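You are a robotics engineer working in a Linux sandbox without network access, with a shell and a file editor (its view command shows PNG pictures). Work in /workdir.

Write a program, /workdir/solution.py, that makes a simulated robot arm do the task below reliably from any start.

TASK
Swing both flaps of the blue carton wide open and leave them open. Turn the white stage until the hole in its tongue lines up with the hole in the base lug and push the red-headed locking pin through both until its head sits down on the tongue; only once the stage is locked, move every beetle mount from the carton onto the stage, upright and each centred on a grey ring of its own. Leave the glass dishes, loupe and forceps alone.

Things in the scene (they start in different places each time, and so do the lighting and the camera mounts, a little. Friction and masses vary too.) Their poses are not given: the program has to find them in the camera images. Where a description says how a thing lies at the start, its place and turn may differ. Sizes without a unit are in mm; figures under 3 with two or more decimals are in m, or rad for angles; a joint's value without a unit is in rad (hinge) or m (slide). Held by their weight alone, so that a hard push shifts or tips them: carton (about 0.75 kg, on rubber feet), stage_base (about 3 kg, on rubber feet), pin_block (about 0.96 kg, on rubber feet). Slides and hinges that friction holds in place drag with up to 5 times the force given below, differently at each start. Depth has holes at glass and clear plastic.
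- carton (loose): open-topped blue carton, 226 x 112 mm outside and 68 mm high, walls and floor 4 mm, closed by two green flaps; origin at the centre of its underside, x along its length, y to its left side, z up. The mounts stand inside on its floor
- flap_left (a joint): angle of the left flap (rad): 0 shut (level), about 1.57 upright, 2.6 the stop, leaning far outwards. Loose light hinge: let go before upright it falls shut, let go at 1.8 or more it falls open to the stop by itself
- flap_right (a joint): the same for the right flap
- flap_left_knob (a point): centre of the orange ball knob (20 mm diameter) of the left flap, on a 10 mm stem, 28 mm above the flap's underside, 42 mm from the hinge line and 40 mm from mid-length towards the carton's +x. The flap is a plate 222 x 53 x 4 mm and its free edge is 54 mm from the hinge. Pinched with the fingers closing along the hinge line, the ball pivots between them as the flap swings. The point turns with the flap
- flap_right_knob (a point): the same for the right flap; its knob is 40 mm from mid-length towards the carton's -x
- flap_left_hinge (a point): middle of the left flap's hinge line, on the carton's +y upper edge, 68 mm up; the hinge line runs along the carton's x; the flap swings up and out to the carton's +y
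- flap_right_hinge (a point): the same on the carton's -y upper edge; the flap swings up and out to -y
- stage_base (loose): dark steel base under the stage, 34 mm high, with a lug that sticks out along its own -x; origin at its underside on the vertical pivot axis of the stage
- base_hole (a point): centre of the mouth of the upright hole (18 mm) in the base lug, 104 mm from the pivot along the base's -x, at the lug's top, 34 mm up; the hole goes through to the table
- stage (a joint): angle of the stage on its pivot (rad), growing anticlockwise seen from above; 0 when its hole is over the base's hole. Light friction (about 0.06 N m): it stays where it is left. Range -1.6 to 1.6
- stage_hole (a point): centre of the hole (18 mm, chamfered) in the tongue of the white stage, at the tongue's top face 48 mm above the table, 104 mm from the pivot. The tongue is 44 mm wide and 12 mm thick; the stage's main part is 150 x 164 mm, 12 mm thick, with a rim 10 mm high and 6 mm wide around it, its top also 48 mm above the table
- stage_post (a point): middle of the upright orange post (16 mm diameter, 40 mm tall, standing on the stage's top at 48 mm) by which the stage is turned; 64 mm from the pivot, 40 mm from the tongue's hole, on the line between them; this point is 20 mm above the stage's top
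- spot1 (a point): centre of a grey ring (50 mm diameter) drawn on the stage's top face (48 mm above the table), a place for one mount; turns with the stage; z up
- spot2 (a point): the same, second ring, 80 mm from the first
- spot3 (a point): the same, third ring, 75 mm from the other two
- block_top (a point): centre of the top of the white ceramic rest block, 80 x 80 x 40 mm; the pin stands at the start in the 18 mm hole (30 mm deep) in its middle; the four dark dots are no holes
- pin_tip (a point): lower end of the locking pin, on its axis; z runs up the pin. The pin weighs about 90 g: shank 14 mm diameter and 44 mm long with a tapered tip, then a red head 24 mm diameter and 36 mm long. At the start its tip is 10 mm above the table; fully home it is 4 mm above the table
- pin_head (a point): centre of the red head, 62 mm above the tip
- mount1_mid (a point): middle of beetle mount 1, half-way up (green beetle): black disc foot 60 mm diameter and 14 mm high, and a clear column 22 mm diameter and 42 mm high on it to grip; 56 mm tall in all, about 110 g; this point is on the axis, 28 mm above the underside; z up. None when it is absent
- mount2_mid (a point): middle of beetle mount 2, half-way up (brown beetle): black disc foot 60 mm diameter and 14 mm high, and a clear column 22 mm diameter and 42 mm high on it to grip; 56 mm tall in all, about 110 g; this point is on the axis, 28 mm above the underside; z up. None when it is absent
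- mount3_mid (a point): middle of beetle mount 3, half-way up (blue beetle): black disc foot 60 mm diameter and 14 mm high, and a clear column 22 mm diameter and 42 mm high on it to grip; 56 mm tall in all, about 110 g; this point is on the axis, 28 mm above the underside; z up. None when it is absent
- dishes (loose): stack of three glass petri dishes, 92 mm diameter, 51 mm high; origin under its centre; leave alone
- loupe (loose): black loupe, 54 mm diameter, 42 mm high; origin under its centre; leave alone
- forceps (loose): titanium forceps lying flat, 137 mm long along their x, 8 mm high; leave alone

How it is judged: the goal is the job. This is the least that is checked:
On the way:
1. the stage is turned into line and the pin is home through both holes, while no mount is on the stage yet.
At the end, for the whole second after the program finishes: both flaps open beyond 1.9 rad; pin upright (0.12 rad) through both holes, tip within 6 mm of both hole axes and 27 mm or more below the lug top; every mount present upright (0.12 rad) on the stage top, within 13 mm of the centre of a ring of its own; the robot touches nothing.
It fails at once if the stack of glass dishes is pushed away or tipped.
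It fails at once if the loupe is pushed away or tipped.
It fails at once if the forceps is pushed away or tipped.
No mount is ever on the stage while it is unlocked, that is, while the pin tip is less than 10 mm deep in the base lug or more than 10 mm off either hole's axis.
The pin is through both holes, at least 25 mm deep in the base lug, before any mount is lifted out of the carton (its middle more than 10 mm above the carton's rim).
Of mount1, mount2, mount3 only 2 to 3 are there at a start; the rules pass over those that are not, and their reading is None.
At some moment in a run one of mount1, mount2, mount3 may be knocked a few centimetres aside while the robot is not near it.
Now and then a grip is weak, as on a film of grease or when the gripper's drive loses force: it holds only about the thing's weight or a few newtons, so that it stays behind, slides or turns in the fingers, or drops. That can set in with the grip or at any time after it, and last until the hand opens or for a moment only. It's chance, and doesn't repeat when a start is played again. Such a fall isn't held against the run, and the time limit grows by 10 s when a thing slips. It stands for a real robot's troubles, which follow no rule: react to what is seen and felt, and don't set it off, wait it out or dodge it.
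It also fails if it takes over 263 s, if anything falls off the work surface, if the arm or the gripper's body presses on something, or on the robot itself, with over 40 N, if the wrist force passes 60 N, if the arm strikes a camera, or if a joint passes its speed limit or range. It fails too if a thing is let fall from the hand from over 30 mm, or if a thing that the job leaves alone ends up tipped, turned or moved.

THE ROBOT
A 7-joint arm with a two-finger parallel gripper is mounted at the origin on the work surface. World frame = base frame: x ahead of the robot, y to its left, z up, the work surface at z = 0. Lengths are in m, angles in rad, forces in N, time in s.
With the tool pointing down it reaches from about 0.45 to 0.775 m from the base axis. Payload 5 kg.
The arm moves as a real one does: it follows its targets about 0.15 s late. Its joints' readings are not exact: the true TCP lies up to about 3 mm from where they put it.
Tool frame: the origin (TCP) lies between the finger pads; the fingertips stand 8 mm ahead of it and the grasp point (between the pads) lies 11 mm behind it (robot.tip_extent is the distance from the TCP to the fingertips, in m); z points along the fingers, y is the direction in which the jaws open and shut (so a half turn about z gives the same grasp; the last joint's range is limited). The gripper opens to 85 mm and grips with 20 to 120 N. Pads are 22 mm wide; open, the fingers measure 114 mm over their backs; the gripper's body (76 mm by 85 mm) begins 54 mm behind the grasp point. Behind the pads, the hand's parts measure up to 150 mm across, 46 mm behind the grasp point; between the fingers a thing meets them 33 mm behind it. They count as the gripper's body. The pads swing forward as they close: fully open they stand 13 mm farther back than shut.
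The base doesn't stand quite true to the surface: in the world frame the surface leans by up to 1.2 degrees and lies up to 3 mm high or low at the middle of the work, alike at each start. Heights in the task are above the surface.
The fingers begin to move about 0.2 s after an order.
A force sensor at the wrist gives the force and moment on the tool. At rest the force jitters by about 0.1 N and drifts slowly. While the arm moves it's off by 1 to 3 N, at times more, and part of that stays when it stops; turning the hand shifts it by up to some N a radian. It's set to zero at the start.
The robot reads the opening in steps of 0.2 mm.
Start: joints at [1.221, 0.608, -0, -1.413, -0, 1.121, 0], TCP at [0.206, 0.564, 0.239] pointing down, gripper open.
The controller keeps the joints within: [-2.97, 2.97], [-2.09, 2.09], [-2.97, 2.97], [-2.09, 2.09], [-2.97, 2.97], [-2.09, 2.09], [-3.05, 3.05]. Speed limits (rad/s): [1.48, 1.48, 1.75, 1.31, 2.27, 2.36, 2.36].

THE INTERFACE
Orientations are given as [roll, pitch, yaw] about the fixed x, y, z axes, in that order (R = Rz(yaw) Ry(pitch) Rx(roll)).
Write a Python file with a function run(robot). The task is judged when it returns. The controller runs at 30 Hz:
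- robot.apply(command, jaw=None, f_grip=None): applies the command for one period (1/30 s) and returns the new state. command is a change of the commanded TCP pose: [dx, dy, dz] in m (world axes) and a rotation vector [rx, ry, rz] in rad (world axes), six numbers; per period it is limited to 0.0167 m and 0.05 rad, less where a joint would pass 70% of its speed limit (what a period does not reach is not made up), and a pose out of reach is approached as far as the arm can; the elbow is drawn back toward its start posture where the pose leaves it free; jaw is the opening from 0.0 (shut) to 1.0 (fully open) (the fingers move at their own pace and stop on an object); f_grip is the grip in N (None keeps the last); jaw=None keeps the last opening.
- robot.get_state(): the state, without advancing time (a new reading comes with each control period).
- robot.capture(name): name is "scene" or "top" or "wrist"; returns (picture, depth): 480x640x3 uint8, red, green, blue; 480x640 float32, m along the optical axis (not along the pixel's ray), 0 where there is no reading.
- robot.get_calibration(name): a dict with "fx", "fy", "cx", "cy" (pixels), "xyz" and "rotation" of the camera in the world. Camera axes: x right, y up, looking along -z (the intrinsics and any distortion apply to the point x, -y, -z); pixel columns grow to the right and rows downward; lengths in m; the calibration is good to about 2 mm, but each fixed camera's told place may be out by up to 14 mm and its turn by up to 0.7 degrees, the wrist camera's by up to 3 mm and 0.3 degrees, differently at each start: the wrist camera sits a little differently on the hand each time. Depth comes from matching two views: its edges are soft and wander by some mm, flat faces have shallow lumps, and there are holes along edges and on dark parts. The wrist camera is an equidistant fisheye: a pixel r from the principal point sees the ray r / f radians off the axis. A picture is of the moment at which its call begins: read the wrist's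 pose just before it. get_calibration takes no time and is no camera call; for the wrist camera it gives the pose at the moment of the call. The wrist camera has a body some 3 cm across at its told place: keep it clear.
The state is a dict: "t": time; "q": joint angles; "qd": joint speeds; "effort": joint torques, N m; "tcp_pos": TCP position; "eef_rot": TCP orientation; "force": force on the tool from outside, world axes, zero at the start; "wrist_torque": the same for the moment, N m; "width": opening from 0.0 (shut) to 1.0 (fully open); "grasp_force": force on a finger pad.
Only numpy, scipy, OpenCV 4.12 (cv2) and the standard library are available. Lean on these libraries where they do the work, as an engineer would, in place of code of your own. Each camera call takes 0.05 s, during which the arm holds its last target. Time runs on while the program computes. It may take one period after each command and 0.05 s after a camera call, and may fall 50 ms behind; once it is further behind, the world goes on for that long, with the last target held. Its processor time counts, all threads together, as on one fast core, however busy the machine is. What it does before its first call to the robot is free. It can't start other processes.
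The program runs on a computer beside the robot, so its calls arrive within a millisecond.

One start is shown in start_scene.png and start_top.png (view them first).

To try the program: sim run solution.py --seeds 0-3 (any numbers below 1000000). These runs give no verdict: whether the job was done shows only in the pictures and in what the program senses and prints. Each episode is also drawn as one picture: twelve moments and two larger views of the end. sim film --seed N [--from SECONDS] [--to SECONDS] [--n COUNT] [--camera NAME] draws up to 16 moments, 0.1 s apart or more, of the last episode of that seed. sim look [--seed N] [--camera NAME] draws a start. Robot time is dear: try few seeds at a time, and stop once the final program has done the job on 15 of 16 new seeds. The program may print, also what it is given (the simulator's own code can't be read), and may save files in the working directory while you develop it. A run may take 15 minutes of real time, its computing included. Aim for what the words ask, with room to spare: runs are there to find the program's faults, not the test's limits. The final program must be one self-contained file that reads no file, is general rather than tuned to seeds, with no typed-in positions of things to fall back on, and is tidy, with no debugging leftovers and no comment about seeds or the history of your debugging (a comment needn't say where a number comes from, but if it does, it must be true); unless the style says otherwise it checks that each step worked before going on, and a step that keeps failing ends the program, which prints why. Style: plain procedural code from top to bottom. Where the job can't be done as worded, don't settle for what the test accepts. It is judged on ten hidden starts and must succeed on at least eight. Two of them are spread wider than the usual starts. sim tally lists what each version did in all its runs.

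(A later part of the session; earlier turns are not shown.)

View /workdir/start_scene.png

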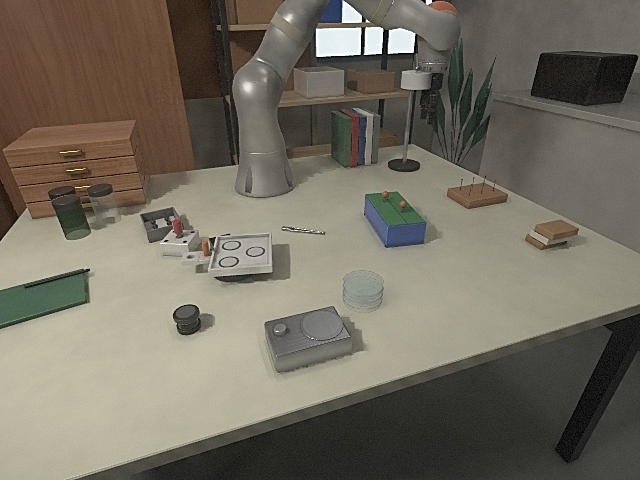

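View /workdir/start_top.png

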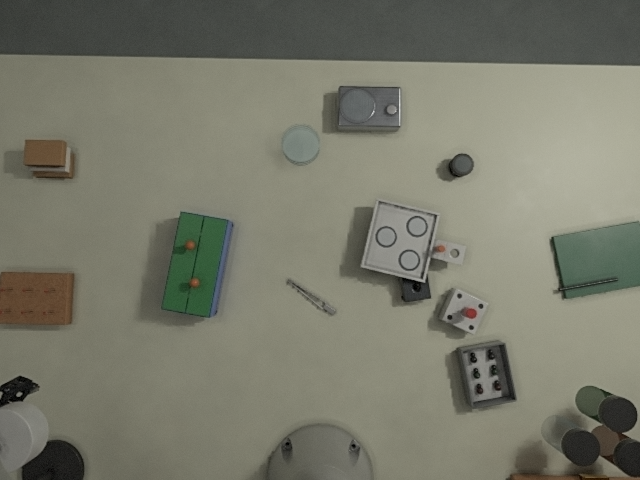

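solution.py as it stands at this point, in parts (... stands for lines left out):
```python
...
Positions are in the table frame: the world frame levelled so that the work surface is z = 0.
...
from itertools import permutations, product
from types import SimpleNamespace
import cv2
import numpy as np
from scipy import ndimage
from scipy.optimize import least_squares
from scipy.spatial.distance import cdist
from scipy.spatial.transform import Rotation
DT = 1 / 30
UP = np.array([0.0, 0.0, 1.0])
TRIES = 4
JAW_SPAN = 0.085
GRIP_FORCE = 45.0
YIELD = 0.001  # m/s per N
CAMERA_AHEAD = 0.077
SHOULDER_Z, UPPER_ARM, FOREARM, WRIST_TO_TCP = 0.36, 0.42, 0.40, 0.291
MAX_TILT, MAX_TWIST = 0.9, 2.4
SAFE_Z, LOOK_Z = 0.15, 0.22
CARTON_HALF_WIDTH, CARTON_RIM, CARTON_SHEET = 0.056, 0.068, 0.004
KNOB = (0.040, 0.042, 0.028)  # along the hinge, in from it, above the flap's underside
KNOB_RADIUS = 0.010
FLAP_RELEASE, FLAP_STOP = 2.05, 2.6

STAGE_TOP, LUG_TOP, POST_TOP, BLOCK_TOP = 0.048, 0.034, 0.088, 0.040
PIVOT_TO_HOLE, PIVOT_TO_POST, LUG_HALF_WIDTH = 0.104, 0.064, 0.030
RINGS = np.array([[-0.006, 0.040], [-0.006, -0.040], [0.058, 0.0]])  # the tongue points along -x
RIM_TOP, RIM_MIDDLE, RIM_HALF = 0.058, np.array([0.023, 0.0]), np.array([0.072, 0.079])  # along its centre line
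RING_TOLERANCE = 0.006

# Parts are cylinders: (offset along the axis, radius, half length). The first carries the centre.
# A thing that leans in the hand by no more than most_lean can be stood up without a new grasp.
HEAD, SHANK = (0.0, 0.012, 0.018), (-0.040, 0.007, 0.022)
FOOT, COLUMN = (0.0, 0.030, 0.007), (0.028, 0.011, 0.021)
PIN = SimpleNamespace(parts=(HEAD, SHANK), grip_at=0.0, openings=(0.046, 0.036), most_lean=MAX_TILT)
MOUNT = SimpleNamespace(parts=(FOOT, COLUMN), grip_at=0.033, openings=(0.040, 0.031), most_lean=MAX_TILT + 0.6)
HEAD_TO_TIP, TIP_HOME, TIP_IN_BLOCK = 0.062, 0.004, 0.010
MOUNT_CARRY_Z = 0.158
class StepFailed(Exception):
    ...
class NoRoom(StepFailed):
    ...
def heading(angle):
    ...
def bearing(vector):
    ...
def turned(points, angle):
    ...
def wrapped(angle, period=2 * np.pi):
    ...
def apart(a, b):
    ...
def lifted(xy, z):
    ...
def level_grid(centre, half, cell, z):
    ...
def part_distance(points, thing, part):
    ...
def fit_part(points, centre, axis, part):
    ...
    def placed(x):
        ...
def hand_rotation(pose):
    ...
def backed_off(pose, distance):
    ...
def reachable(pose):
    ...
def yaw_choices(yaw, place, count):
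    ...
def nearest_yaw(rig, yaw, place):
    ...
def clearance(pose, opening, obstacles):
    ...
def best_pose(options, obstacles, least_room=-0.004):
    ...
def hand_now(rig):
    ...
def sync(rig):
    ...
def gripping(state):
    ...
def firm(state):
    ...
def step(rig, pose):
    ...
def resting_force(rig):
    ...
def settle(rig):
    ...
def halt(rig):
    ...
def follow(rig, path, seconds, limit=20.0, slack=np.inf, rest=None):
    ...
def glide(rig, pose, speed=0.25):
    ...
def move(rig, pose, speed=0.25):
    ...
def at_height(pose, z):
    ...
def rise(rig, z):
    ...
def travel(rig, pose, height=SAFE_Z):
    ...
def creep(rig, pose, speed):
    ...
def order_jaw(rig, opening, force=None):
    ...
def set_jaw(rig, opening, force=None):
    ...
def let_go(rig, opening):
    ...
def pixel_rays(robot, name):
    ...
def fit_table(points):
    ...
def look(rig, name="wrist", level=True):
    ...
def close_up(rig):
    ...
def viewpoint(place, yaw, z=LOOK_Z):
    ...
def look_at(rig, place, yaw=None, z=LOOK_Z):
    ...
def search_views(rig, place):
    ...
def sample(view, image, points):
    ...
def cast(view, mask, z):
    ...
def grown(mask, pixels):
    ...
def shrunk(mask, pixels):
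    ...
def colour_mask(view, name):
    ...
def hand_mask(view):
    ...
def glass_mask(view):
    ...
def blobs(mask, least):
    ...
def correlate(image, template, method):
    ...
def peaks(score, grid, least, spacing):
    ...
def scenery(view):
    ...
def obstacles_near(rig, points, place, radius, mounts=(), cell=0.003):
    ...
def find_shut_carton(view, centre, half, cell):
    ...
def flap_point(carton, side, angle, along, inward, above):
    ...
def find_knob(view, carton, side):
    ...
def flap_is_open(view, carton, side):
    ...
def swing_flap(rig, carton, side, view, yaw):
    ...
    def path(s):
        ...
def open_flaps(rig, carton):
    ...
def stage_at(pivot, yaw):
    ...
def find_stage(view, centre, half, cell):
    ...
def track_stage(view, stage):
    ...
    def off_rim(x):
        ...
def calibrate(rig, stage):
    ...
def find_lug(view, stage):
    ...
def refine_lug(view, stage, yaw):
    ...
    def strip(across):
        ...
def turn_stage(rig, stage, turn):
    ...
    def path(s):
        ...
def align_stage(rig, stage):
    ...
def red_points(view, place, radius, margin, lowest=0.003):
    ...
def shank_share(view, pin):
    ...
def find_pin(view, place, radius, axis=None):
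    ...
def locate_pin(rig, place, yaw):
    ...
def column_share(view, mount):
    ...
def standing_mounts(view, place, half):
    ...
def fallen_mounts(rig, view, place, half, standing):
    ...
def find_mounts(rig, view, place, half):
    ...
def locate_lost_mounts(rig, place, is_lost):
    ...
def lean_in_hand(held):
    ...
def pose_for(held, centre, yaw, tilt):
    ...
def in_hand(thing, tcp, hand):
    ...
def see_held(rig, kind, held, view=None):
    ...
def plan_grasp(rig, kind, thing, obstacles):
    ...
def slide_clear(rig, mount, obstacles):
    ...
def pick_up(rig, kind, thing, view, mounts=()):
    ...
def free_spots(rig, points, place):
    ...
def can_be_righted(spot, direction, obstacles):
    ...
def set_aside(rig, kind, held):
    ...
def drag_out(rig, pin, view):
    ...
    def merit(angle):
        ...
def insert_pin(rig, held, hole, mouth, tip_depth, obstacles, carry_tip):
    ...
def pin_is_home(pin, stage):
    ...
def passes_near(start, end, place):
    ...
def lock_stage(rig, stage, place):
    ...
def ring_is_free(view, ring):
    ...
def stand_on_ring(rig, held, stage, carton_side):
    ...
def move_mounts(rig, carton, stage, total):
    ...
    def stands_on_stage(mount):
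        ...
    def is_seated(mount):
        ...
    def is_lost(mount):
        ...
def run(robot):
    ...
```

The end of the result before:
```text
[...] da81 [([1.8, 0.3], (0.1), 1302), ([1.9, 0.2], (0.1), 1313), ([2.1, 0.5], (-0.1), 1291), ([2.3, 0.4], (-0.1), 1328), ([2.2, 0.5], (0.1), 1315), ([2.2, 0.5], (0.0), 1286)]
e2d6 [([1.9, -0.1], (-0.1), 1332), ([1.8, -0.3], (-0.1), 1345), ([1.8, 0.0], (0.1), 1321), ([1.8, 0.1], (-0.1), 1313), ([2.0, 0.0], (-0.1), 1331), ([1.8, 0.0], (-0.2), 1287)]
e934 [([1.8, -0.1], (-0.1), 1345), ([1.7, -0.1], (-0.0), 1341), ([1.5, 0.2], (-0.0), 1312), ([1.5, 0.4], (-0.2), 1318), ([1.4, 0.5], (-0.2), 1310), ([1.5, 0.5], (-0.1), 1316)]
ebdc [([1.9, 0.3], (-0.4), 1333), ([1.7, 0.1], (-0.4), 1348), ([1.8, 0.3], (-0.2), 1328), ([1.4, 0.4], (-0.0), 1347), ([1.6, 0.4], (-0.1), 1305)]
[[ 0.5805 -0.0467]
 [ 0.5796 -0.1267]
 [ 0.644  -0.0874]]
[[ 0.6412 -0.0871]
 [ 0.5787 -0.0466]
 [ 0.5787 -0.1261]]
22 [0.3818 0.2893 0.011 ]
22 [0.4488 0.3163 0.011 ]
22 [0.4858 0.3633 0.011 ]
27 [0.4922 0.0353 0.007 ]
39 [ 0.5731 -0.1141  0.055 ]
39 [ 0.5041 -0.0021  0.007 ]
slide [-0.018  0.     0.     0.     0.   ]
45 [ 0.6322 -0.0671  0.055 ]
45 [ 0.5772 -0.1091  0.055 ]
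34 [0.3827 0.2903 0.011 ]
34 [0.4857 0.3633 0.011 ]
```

```bash
cd /workdir; sed -i 's/np.array(\[0.023, 0.0\])/np.array([0.025, 0.0])/; s/< 4) < 300:/< 4) < 600:/' solution.py; rm faults.json; sed -n '1,60p' solution.py; sed -n '/^# -* finding the pin/,/^def slide_clear/p' solution.py; awk 'length>120{print FILENAME": "FNR": "length}' solution.py
```

```bash
cd /workdir; sed -n '/^def slide_clear/,$p' solution.py
```

```text
"""Open the carton, lock the stage with the pin, and move the beetle mounts onto the stage's rings.

Positions are in the table frame: the world frame levelled so that the work surface is z = 0.
A hand pose is [x, y, z, yaw, tilt]. The wrist camera sits on the side that the yaw points to, and
the tilt leans the hand towards that side, about its closing axis.
A thing (pin or mount) is a centre and an upward axis; a held thing is the same in the tool frame.
"""
from itertools import permutations, product
from types import SimpleNamespace

import cv2
import numpy as np
from scipy import ndimage
from scipy.optimize import least_squares
from scipy.spatial.distance import cdist
from scipy.spatial.transform import Rotation

DT = 1 / 30
UP = np.array([0.0, 0.0, 1.0])
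TRIES = 4

JAW_SPAN = 0.085
GRIP_FORCE = 45.0
YIELD = 0.001  # m/s per N
CAMERA_AHEAD = 0.077
SHOULDER_Z, UPPER_ARM, FOREARM, WRIST_TO_TCP = 0.36, 0.42, 0.40, 0.291
MAX_TILT, MAX_TWIST = 0.9, 2.4
SAFE_Z, LOOK_Z = 0.15, 0.22

CARTON_HALF_WIDTH, CARTON_RIM, CARTON_SHEET = 0.056, 0.068, 0.004
KNOB = (0.040, 0.042, 0.028)  # along the hinge, in from it, above the flap's underside
KNOB_RADIUS = 0.010
FLAP_RELEASE, FLAP_STOP = 2.05, 2.6

STAGE_TOP, LUG_TOP, POST_TOP, BLOCK_TOP = 0.048, 0.034, 0.088, 0.040
PIVOT_TO_HOLE, PIVOT_TO_POST, LUG_HALF_WIDTH = 0.104, 0.064, 0.030
RINGS = np.array([[-0.006, 0.040], [-0.006, -0.040], [0.058, 0.0]])  # the tongue points along -x
RIM_TOP, RIM_MIDDLE, RIM_HALF = 0.058, np.array([0.025, 0.0]), np.array([0.072, 0.079])  # along its centre line
RING_TOLERANCE = 0.006

# Parts are cylinders: (offset along the axis, radius, half length). The first carries the centre.
# A thing that leans in the hand by no more than most_lean can be stood up without a new grasp.
HEAD, SHANK = (0.0, 0.012, 0.018), (-0.040, 0.007, 0.022)
FOOT, COLUMN = (0.0, 0.030, 0.007), (0.028, 0.011, 0.021)
PIN = SimpleNamespace(parts=(HEAD, SHANK), grip_at=0.0, openings=(0.046, 0.036), most_lean=MAX_TILT)
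MOUNT = SimpleNamespace(parts=(FOOT, COLUMN), grip_at=0.033, openings=(0.040, 0.031), most_lean=MAX_TILT + 0.6)
HEAD_TO_TIP, TIP_HOME, TIP_IN_BLOCK = 0.062, 0.004, 0.010
MOUNT_CARRY_Z = 0.158


class StepFailed(Exception):
    """A step kept failing; the message says why."""


class NoRoom(StepFailed):
    """The hand can't get to where a step needs it."""


# ---------------------------------------------------------------- geometry

# ---------------------------------------------------------------- finding the pin and the mounts

def red_points(view, place, radius, margin, lowest=0.003):
    """Points of the largest red patch near a place."""
    near = (apart(view.points, place) < radius) & (view.points[..., 2] > lowest)
    red = cv2.medianBlur(colour_mask(view, "red").astype(np.uint8), 3) > 0
    found = blobs(shrunk(red, margin) & near, 8)
    return view.points[found[0]] if found else np.empty((0, 3))


def shank_share(view, pin):
    """How much of the pin's shank is seen where it should be."""
    spots = (pin.centre + np.outer(np.linspace(-0.052, -0.028, 13), pin.axis))[None]
    nearer = np.linalg.norm(spots - view.eye, axis=2) - np.linalg.norm(sample(view, view.points, spots) - view.eye, axis=2)
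    return np.mean(np.where(np.isnan(nearer), 0.5, (nearer > -0.002) & (nearer < 0.016)))


def find_pin(view, place, radius, axis=None):
    """The pin near a place, or None; its axis is searched for unless a guess is given."""
    points = red_points(view, place, radius, 2)
    if len(points) < 60:
        return None
    middle = np.median(points, axis=0)
    inward = (middle - view.eye) / np.linalg.norm(middle - view.eye)
    guesses = [UP] + [np.r_[heading(a), 0.0] for a in np.arange(4) * np.pi / 4] if axis is None else [axis]
    pin = max((fit_part(points, middle + 0.01 * inward, guess, HEAD) for guess in guesses), key=lambda p: p.support)
    if axis is None:
        ends = [SimpleNamespace(centre=pin.centre, axis=sign * pin.axis) for sign in (1, -1)]
        pin = max(ends, key=lambda p: p.axis[2] if abs(p.axis[2]) > 0.7 else shank_share(view, p))
    return pin


def locate_pin(rig, place, yaw):
    """A view from above the pin and the pin in it, searching around the place if need be."""
    view = look_at(rig, place, yaw, 0.20)
    pin = find_pin(view, place, 0.06)
    if pin is not None:
        return view, pin
    for wide in search_views(rig, place):
        points = red_points(wide, place, 0.45, 1)
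        if len(points):
            view = look_at(rig, np.median(points, axis=0), None, 0.20)
            pin = find_pin(view, np.median(points, axis=0), 0.08)
            if pin is not None:
                return view, pin
    raise StepFailed("the pin is not to be seen")


def column_share(view, mount):
    """How much of a mount's column shows as clear."""
    spots = mount.centre + np.outer(np.linspace(0.025, 0.044, 6), mount.axis)
    spread = np.linalg.svd(mount.axis[None])[2][1:] * 0.005
    return sample(view, np.isnan(view.points[..., 2]), spots[:, None] + np.vstack([spread, -spread])).mean()


def standing_mounts(view, place, half):
    """Upright mounts on the table, in the carton or on the stage, from their feet's flat tops."""
    radius = apart(level_grid([0, 0], 0.036, 0.001, 0.0), [0, 0])
    disc = (radius > COLUMN[1] + 0.003) & (radius < FOOT[1])
    template = (disc - 1.0 * ((radius >= FOOT[1]) & (radius < 0.036))) / disc.sum()
    mounts = []
    for floor in (STAGE_TOP, CARTON_SHEET, 0.0):
        grid = level_grid(place, half, 0.001, floor + 2 * FOOT[2])
        above = sample(view, view.points[..., 2], grid) - grid[..., 2]
        evidence = 1.0 * (np.abs(above) < 0.006) - (above < -0.008)
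        for xy in peaks(correlate(evidence, template, cv2.TM_CCORR), grid, 0.6, 0.05):
            mount = SimpleNamespace(centre=np.r_[xy, floor + FOOT[2]], axis=UP)
            top = above[(np.abs(apart(grid, xy) - 0.02) < 0.005) & (above < 0.015)]
            flat = len(top) > 100 and np.mean(np.abs(top) < 0.002) > 0.65
            if flat and column_share(view, mount) > 0.7 and all(apart(xy, m.centre) > 0.05 for m in mounts):
                mounts.append(mount)
    return mounts


def fallen_mounts(rig, view, place, half, standing):
    """Mounts that lie or lean: a clear patch of a column's size with a dark disc that fits its end."""
    hand, table = hand_mask(view), np.abs(view.points[..., 2]) < 0.003
    dark = (view.hsv[..., 2] < 0.65 * np.median(view.hsv[..., 2][table])) & (view.hsv[..., 2] * (view.hsv[..., 1] / 255) < 22)
    solid = view.points[dark & ~hand & (view.points[..., 2] > 0.007)]
    for mount in standing:
        solid = solid[part_distance(solid, mount, FOOT) > 0.004]
    mounts = []
    for blob in blobs(glass_mask(view) & ~hand, 120):
        border = view.points[..., 2][grown(blob, 6) & ~blob & ~hand]
        column = cast(view, blob, np.nanmedian(border) + 0.02).mean(axis=0)
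        area = blob.sum() * (np.linalg.norm(column - view.eye) / view.cal["fx"]) ** 2
        points = solid[apart(solid, column) < 0.06]
        if (not apart(column, place) < half or area > 0.0022 or len(points) < 100
                or np.any(apart(rig.glass, column) < 0.012)
                or any(apart(m.centre, column) < 0.02 for m in standing + mounts)):
            continue
        fits = []
        for angle, rise_of_axis in product(np.arange(8) * np.pi / 4, (-0.4, 0.8)):
            axis = np.r_[heading(angle) * np.sqrt(1 - rise_of_axis ** 2), rise_of_axis]
            guess = SimpleNamespace(centre=column - COLUMN[0] * axis, axis=axis)
            fits.append((np.sum(part_distance(points, guess, FOOT) < 0.01), guess))
        fits = [fit_part(points, g.centre, g.axis, FOOT) for _, g in sorted(fits, key=lambda f: -f[0])[:8]]
        fits = [m for m in fits if column_share(view, m) > 0.7 and m.support * len(points) > 0.3 * blob.sum()]
        if fits:
            mounts.append(max(fits, key=lambda m: m.support))
    return mounts


def find_mounts(rig, view, place, half):
    standing = standing_mounts(view, place, half)
    return standing + fallen_mounts(rig, view, place, half, standing)


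def locate_lost_mounts(rig, place, is_lost):
    """Search from a place outwards; returns a view from above a lost mount, the mounts in it, and the lost ones."""
    for wide in search_views(rig, place):
        for seen in filter(is_lost, find_mounts(rig, wide, wide.eye, 0.3)):
            view = look_at(rig, seen.centre)
            mounts = find_mounts(rig, view, seen.centre, 0.12)
            lost = sorted(filter(is_lost, mounts), key=lambda mount: apart(mount.centre, seen.centre))
            if lost:
                return view, mounts, lost
    raise StepFailed("a mount is missing and is not to be seen")


# ---------------------------------------------------------------- handling the pin and the mounts

def lean_in_hand(held):
    """Angle of a held thing's axis towards the camera side; slight readings are taken as noise."""
    lean = np.arctan2(held.axis[0], -held.axis[2])
    return lean if abs(lean) > 0.04 else 0.0


def pose_for(held, centre, yaw, tilt):
    """Hand pose that puts the centre of a held thing at a point."""
    pose = np.r_[centre, yaw, tilt]
    return pose - np.r_[hand_rotation(pose).apply(held.centre), 0, 0]


def in_hand(thing, tcp, hand):
    return SimpleNamespace(centre=hand.inv().apply(thing.centre - tcp), axis=hand.inv().apply(thing.axis))


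def see_held(rig, kind, held, view=None):
    """How the thing now lies in the fingers (as before if too little of it shows), or None if it is gone."""
    if not gripping(rig.robot.get_state()):
        return None
    if abs(lean_in_hand(held)) > (PIN.most_lean + 0.1 if kind is PIN else 0.5):
        return held
    view = view or close_up(rig)
    if kind is PIN:
        pin = find_pin(view, view.tcp, 0.05, view.hand.apply(held.axis))
        return held if pin is None else in_hand(pin, view.tcp, view.hand)
    local = view.hand.inv().apply(view.points[apart(view.points, view.tcp) < 0.05] - view.tcp)
    radius = apart(local, held.centre)
    top = local[(radius > 0.015) & (radius < 0.026) & (local[:, 0] > 0) & (np.abs(local[:, 2] - 0.034) < 0.022)]
    if len(top) < 1200:
        return held
    top = top[::len(top) // 400] * 1000
    slope, _, depth = least_squares(lambda plane: lifted(top[:, :2], 1.0) @ plane - top[:, 2],
                                    [0, 0, np.median(top[:, 2])], loss="cauchy").x
    axis = np.r_[slope, 0.0, -1.0] / np.hypot(slope, 1.0)
    return SimpleNamespace(centre=(depth / 1000 * axis[2] - FOOT[2]) * axis, axis=axis)


def plan_grasp(rig, kind, thing, obstacles):
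    """A grasp with room around it that is as nearly along the thing's axis as can be."""
    slant = np.arccos(np.clip(thing.axis[2], -1, 1))
    lying_pin = kind is PIN and slant > 1.0
    point = thing.centre + kind.grip_at * thing.axis
    grasps = []
    if slant < 0.3:
        for yaw in yaw_choices(rig.pose[3], point, 32):
            grasps.append((np.r_[point, yaw, 0.0], 0.7 * abs(yaw - rig.pose[3]) + 15 * max(slant - 0.1, 0)))
    if slant > 0.1:
        holds = [(point, min(lean, slant)) for lean in (MAX_TILT, 0.75, 0.55, 0.3, 0.0)]
        if lying_pin:
            holds += [(thing.centre + SHANK[0] * thing.axis, lean) for lean in (-0.1, -0.5)]
        elif slant > 1.0:
            holds += [(point + 0.009 * thing.axis, lean) for lean in (0.55, 0.3, 0.0)]
        for (place, lean), yaw, lift in product(holds, yaw_choices(bearing(thing.axis), point, 2), (0.0, 0.003, 0.006)):
            tilt = lean * np.sign(thing.axis[:2] @ heading(yaw))
            cost = (0.3 * abs(yaw - rig.pose[3]) + 2 * max(tilt, 0) + 700 * lift
                    + 4 * (slant - lean) + 4 * (slant - lean > kind.most_lean))
            grasps.append((np.r_[place + lift * UP, yaw, tilt], cost))
    options = [(pose, opening, cost + 150 * (kind.openings[0] - opening))
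               for (pose, cost), opening in product(grasps, kind.openings)]
    for part in PIN.parts if kind is PIN else [COLUMN]:
        obstacles = obstacles[part_distance(obstacles, thing, part) > 0.005]
    return best_pose(options, obstacles, 0.0 if lying_pin else -0.004)


def slide_clear(rig, mount, obstacles):
solution.py: 711: 123
solution.py: 775: 126
solution.py: 925: 124
```

```text
def slide_clear(rig, mount, obstacles):
    """Move a held mount sideways if its foot lies under something, such as the stage or a flap."""
    higher = obstacles[(obstacles[:, 2] > mount.centre[2] + 0.025) & (part_distance(obstacles, mount, COLUMN) > 0.003)]
    if np.sum(apart(higher, mount.centre) < FOOT[1] - 0.005) < 8:
        return
    shifts = level_grid([0, 0], 0.03, 0.003, 0.0).reshape(-1, 3)
    covering = (cdist(mount.centre[:2] + shifts[:, :2], higher[:, :2]) < FOOT[1] + 0.004).sum(axis=1)
    shift = shifts[np.argmin(covering + 200 * np.linalg.norm(shifts, axis=1))]
    creep(rig, rig.pose + np.r_[shift, 0, 0], 0.015)


def pick_up(rig, kind, thing, view, mounts=()):
    """Grasp a thing and lift it a little; returns it as held, or None with the hand open and clear."""
    radius = 0.10 if thing.axis[2] > 0.95 else 0.25
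    obstacles = obstacles_near(rig, scenery(view), thing.centre, radius, mounts)
    plan = plan_grasp(rig, kind, thing, obstacles)
    order_jaw(rig, plan.opening)
    if not travel(rig, backed_off(plan.pose, 0.04)):
        return None
    if kind is MOUNT and thing.axis[2] > 0.95 and column_share(close_up(rig), thing) < 0.6:
        print("The mount is no longer where it was seen.")
        return None
    if creep(rig, plan.pose, 0.035 if plan.room > 0.005 else 0.012) is not None:
        short = np.linalg.norm(rig.pose[:3] - plan.pose[:3])
        move(rig, backed_off(rig.pose, 0.003))
        if short > 0.007:
            print("The fingers met something on the way in.")
            let_go(rig, plan.opening)
            return None
    close = find_pin(close_up(rig), thing.centre, 0.04, thing.axis) if kind is PIN else None
    if close is not None and apart(close.centre, thing.centre) < 0.008:
        move(rig, rig.pose + np.r_[close.centre[:2] - thing.centre[:2], 0, 0, 0])
        thing = close
    grasp = rig.pose
    held = in_hand(thing, grasp[:3], hand_rotation(grasp))
    held.centre[1] = 0.0
    if firm(set_jaw(rig, 0.0, GRIP_FORCE)):
        held = see_held(rig, kind, held)
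        if held is not None and move(rig, at_height(grasp, grasp[2] + 0.015), 0.05):
            now = see_held(rig, kind, held)
            if now is not None and rig.rotation.apply(now.centre - held.centre)[2] > -0.004 and firm(rig.robot.get_state()):
                if kind is MOUNT and thing.axis[2] > 0.95:
                    slide_clear(rig, thing, obstacles)
                now.opening = plan.opening
                return now
        if gripping(rig.robot.get_state()):
            creep(rig, grasp, 0.01)
    print("The grip did not hold.")
    let_go(rig, plan.opening)
    return None


def free_spots(rig, points, place):
    """Roomy places on the bare table that are well within reach and near a place, best first."""
    cell = 0.005
    grid = level_grid(place, 0.4, cell, 0.0)
    edges = [np.r_[ticks, ticks[-1] + cell] - cell / 2 for ticks in (grid[:, 0, 0], grid[0, :, 1])]
    points = np.vstack([points, rig.glass])
    raised = points[:, 2] > 0.004
    table, things = (np.histogram2d(*points[which, :2].T, edges)[0] for which in (~raised, raised))
    bare = ndimage.binary_closing(table > 0, iterations=2) & (things <= 0.1 * table)
    room = ndimage.distance_transform_edt(bare) * cell
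    awkward = np.maximum(np.abs(apart(grid, [0, 0]) - 0.58) - 0.10, 0)
    merit = np.minimum(room, 0.09) - 0.07 * apart(grid, place) - 0.7 * awkward
    return peaks(np.where(room > 0.05, merit, -1.0), grid, -0.5, 0.05)[:3]


def can_be_righted(spot, direction, obstacles):
    """Whether a thing lying at a spot, its top pointing in a direction, can be grasped from that end."""
    for yaw in yaw_choices(direction, spot, 2):
        pose = np.r_[spot, 0.018, yaw, 0.8 * np.cos(yaw - direction)]
        if reachable(backed_off(pose, 0.04)) and reachable(pose) and clearance(pose, 0.046, obstacles) > 0.01:
            return True
    return False


def set_aside(rig, kind, held):
    """Set a thing down on the bare table: a mount on its foot if it can be, else lying ready to be righted."""
    lean = lean_in_hand(held)
    stands = kind is MOUNT and abs(lean) <= kind.most_lean
    tilt = np.clip(-lean, -MAX_TILT, MAX_TILT) if stands else rig.pose[4]
    slant = lean + tilt
    height = max(radius * abs(np.sin(slant)) + half * abs(np.cos(slant)) - offset * np.cos(slant)
                 for offset, radius, half in kind.parts)
    points = np.vstack(rig.seen)
    obstacles = obstacles_near(rig, points[points[:, 2] > 0.01], rig.pose, 0.6, cell=0.006)
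    options = []
    for rank, spot in enumerate(free_spots(rig, points, rig.pose[:2])):
        for yaw in yaw_choices(bearing(spot), spot, 12):
            cost = rank + 2 * abs(np.cos(yaw - bearing(spot))) + 0.3 * abs(yaw - rig.pose[3])
            if not stands and not can_be_righted(spot, yaw + np.pi * (slant < 0), obstacles):
                cost += 8
            options.append((pose_for(held, np.r_[spot, height], yaw, tilt), held.opening + 0.01, cost))
    pose = best_pose(options, obstacles).pose
    if travel(rig, at_height(pose, 0.075), 0.17) and gripping(rig.robot.get_state()):
        creep(rig, at_height(pose, pose[2] - 0.005), 0.012)
    let_go(rig, held.opening + 0.01)


def drag_out(rig, pin, view):
    """Press the shut fingertips on a hemmed-in pin's head and pull it to where there is room; returns that place."""
    obstacles = obstacles_near(rig, scenery(view), pin.centre, 0.2)
    obstacles = obstacles[(obstacles[:, 2] > pin.centre[2] - HEAD[1] + 0.005)
                          & (np.minimum(*(part_distance(obstacles, pin, part) for part in PIN.parts)) > 0.005)]
    if not len(obstacles):
        raise StepFailed("the pin lies out of reach")

    def merit(angle):
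        track = pin.centre[:2] + np.outer([0.02, 0.04, 0.07], heading(angle))
        return cdist(track, obstacles[:, :2]).min(axis=1).mean() + 0.02 * abs(heading(angle) @ pin.axis[:2])

    pull = np.r_[0.07 * heading(max(np.arange(24) * np.pi / 12, key=merit)), 0, 0, 0]
    touch = pin.centre + (HEAD[1] + rig.robot.tip_extent) * UP
    pose = best_pose([(np.r_[touch, yaw, 0.0], 0.0, 0.3 * abs(yaw - rig.pose[3]))
                      for yaw in yaw_choices(0.0, touch, 16)], obstacles).pose
    order_jaw(rig, 0.0, GRIP_FORCE)
    if travel(rig, backed_off(pose, 0.05)) and creep(rig, backed_off(pose, 0.007), 0.015) is None:
        rest = resting_force(rig)
        creep(rig, backed_off(pose, -0.005), 0.005)
        start = rig.pose
        follow(rig, lambda s: start + s * pull, 3.0, 25.0, 7.0, rest)
    glide(rig, backed_off(rig.pose, 0.04), 0.05)
    return pin.centre[:2] + pull[:2] / 2


def insert_pin(rig, held, hole, mouth, tip_depth, obstacles, carry_tip):
    """Carry the pin to a hole and push it in; returns it as still held if it jams, else None."""
    seat = np.r_[hole, tip_depth + HEAD_TO_TIP]
    options = [(pose_for(held, seat, y, -lean_in_hand(held)), held.opening, 0.7 * abs(y - rig.pose[3]))
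               for y in yaw_choices(rig.pose[3], hole, 16)]
    pose = best_pose(options, obstacles[apart(obstacles, hole) > 0.018]).pose
    carry = pose[2] + carry_tip - tip_depth
    travel(rig, at_height(pose, carry), carry)
    opening = held.opening
    for _ in range(3):
        held = see_held(rig, PIN, held)
        if held is None or abs(lean_in_hand(held)) > MAX_TILT + 0.05:
            break
        pose = pose_for(held, seat, pose[3], -lean_in_hand(held))
        if abs(pose[4] - rig.pose[4]) > 0.1:
            move(rig, at_height(pose, carry + 0.02))
        move(rig, at_height(pose, pose[2] + mouth - tip_depth + 0.006), 0.05)
        for _ in range(5):
            if not gripping(rig.robot.get_state()):
                break
            force = creep(rig, at_height(rig.pose, pose[2] + 0.004), 0.012)
            if force is None or np.hypot(*force[:2]) < 0.8:
                break
            move(rig, rig.pose + np.r_[0.001 * force[:2] / np.hypot(*force[:2]), 0.002, 0, 0])
        if rig.pose[2] < pose[2] + 0.006:
            creep(rig, at_height(rig.pose, pose[2] - 0.004), 0.005)
        held = see_held(rig, PIN, held)
        if held is None or (rig.pose[:3] + rig.rotation.apply(held.centre))[2] < seat[2] + 0.012:
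            let_go(rig, opening)
            return None
        print("The pin did not go in.")
        move(rig, at_height(rig.pose, carry), 0.05)
    if held is None:
        print("The pin was dropped.")
        order_jaw(rig, opening)
        return None
    held.opening = opening
    return held


def pin_is_home(pin, stage):
    return (pin.axis[2] > np.cos(0.15) and apart(pin.centre, stage.hole) < 0.009
            and abs(pin.centre[2] - TIP_HOME - HEAD_TO_TIP) < 0.0025)


def passes_near(start, end, place):
    return apart(np.linspace(start[:2], end[:2], 100), place).min() < 0.025


def lock_stage(rig, stage, place):
    """Line the stage up and put the pin through both holes; returns the locked stage."""
    stage, view = align_stage(rig, stage)
    around_hole = obstacles_near(rig, scenery(view), stage.hole, 0.25)
    view, pin = locate_pin(rig, place, wrapped(stage.yaw))
    block = pin.centre[:2]
    around_block = obstacles_near(rig, scenery(view), block, 0.25)
    for _ in range(2 * TRIES):
        try:
            held, place = pick_up(rig, PIN, pin, view), pin.centre
        except NoRoom:
            print("There is no room to grasp the pin.")
            held, place = None, drag_out(rig, pin, view)
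        if held is not None and abs(lean_in_hand(held)) <= MAX_TILT:
            direct = apart(pin.centre, block) < 0.01 and not passes_near(block, stage.hole, stage.post)
            held = insert_pin(rig, held, stage.hole, STAGE_TOP, TIP_HOME, around_hole, 0.068 if direct else 0.11)
            place = rig.last_grip
            if held is not None and abs(lean_in_hand(held)) <= MAX_TILT:
                held = insert_pin(rig, held, block, BLOCK_TOP, TIP_IN_BLOCK, around_block, 0.11)
                place = rig.last_grip
                if held is None:
                    stage, _ = align_stage(rig, stage)
        if held is not None:
            set_aside(rig, PIN, held)
            place = rig.last_grip
        view, pin = locate_pin(rig, place, wrapped(stage.yaw))
        if pin_is_home(pin, stage):
            return find_stage(look_at(rig, stage.pivot, wrapped(stage.yaw)), stage.pivot, 0.12, 0.0005)
    raise StepFailed("the pin does not go home")


def ring_is_free(view, ring):
    """Whether bare stage is seen where a foot would stand; the hand and its load may hide some of it."""
    grid = level_grid(ring, 0.032, 0.002, STAGE_TOP)
    heights = view.points[..., 2]
    in_sight = ~grown(heights > STAGE_TOP + 0.06, 6)
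    bare = in_sight & (np.abs(heights - STAGE_TOP) < 0.004)
    taken = in_sight & ((heights > STAGE_TOP + 0.012) | glass_mask(view))
    disc = apart(grid, ring) < 0.032
    return sample(view, bare, grid)[disc].mean() > 0.55 and sample(view, taken, grid)[disc].mean() < 0.01


def stand_on_ring(rig, held, stage, carton_side):
    """Carry a mount to the stage and stand it on a free ring; False if that did not come about."""
    middle = stage.rings.mean(axis=0)
    travel(rig, viewpoint(middle - 0.025 * heading(rig.pose[3]), rig.pose[3], MOUNT_CARRY_Z), MOUNT_CARRY_Z)
    view = look(rig)
    opening, held = held.opening, see_held(rig, MOUNT, held, view)
    if held is not None:
        rings = [ring for ring in stage.rings if ring_is_free(view, ring)]
        if not rings or abs(lean_in_hand(held)) > 0.4:
            return False
        centre = np.r_[max(rings, key=lambda ring: apart(ring, carton_side)), STAGE_TOP + FOOT[2]]
        pose = pose_for(held, centre, rig.pose[3], -lean_in_hand(held))
        travel(rig, at_height(pose, pose[2] + 0.028), MOUNT_CARRY_Z)
        held = see_held(rig, MOUNT, held)
    if held is None:
        print("The mount was dropped.")
        set_jaw(rig, opening)
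        return False
    pose = pose_for(held, centre, rig.pose[3], -lean_in_hand(held))
    move(rig, at_height(pose, rig.pose[2]))
    if creep(rig, at_height(pose, pose[2] + 0.004), 0.018) is None:
        creep(rig, at_height(pose, pose[2] - 0.005), 0.006)
    let_go(rig, opening)
    return True


def move_mounts(rig, carton, stage, total):
    """Keep fetching whichever mount is not on a ring until all of them are seen there."""

    def stands_on_stage(mount):
        return mount.axis[2] > np.cos(0.06) and abs(mount.centre[2] - STAGE_TOP - FOOT[2]) < 0.002

    def is_seated(mount):
        return stands_on_stage(mount) and apart(stage.rings, mount.centre).min() < RING_TOLERANCE

    def is_lost(mount):
        return not stands_on_stage(mount)

    left_at, most, rounds = (stage.pivot + carton.centre) / 2, 0, 0
    while True:
        view = look_at(rig, stage.rings.mean(axis=0))
        stage = track_stage(view, stage)
        mounts = find_mounts(rig, view, stage.rings.mean(axis=0), 0.13)
        strays = [mount for mount in mounts if not is_seated(mount)]
        seated = len(mounts) - len(strays)
        if seated >= total:
            return
        most, rounds = max(most, seated), 0 if seated > most else rounds + 1
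        if rounds > TRIES + 1:
            raise StepFailed("the mounts do not all come to stand on their rings")

        if not strays:
            view = look_at(rig, carton.centre)
            mounts = find_mounts(rig, view, carton.centre, 0.13)
            strays = sorted(filter(is_lost, mounts), key=lambda mount: -mount.axis[2])
            total = max(total, min(seated + len(strays), len(RINGS)))
        if not strays:
            view, mounts, strays = locate_lost_mounts(rig, left_at, is_lost)
            left_at = strays[0].centre

        held = pick_up(rig, MOUNT, strays[0], view, mounts)
        if held is not None and (abs(lean_in_hand(held)) > 0.3 or not stand_on_ring(rig, held, stage, carton.centre)):
            if gripping(rig.robot.get_state()):
                set_aside(rig, MOUNT, held)
            left_at = rig.last_grip


# ---------------------------------------------------------------- the job

def run(robot):
    cv2.setNumThreads(1)
    rig = SimpleNamespace(robot=robot, table=Rotation.identity(), origin=np.zeros(3), camera_shift=np.zeros(3),
                          camera_turn=None, camera_lift=None, pose=np.zeros(5), rotation=None,
                          last_grip=None, glass=None, seen=[],
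                          rays={name: pixel_rays(robot, name) for name in ("top", "wrist")})
    sync(rig)
    try:
        overview, ahead = look(rig, "top"), np.array([0.6, 0.0])
        rig.glass = cast(overview, glass_mask(overview), 0.051)
        carton = find_shut_carton(overview, ahead, 0.6, 0.002)
        stage = find_stage(overview, ahead, 0.5, 0.002)
        head = red_points(overview, ahead, 0.6, 0, BLOCK_TOP + 0.01)
        if not len(head):
            raise StepFailed("the pin is not to be seen")

        calibrate(rig, stage)

        carton, view = open_flaps(rig, carton)
        total = max(2, len(standing_mounts(view, carton.centre, 0.13)))
        print(f"Both flaps are open; the carton holds {total} mounts.")

        stage = lock_stage(rig, stage, np.median(head, axis=0))
        print("The stage is locked.")

        move_mounts(rig, carton, stage, total)
        print("Every mount stands on a ring.")
    except StepFailed as reason:
        print(f"Stopped: {reason}.")
```

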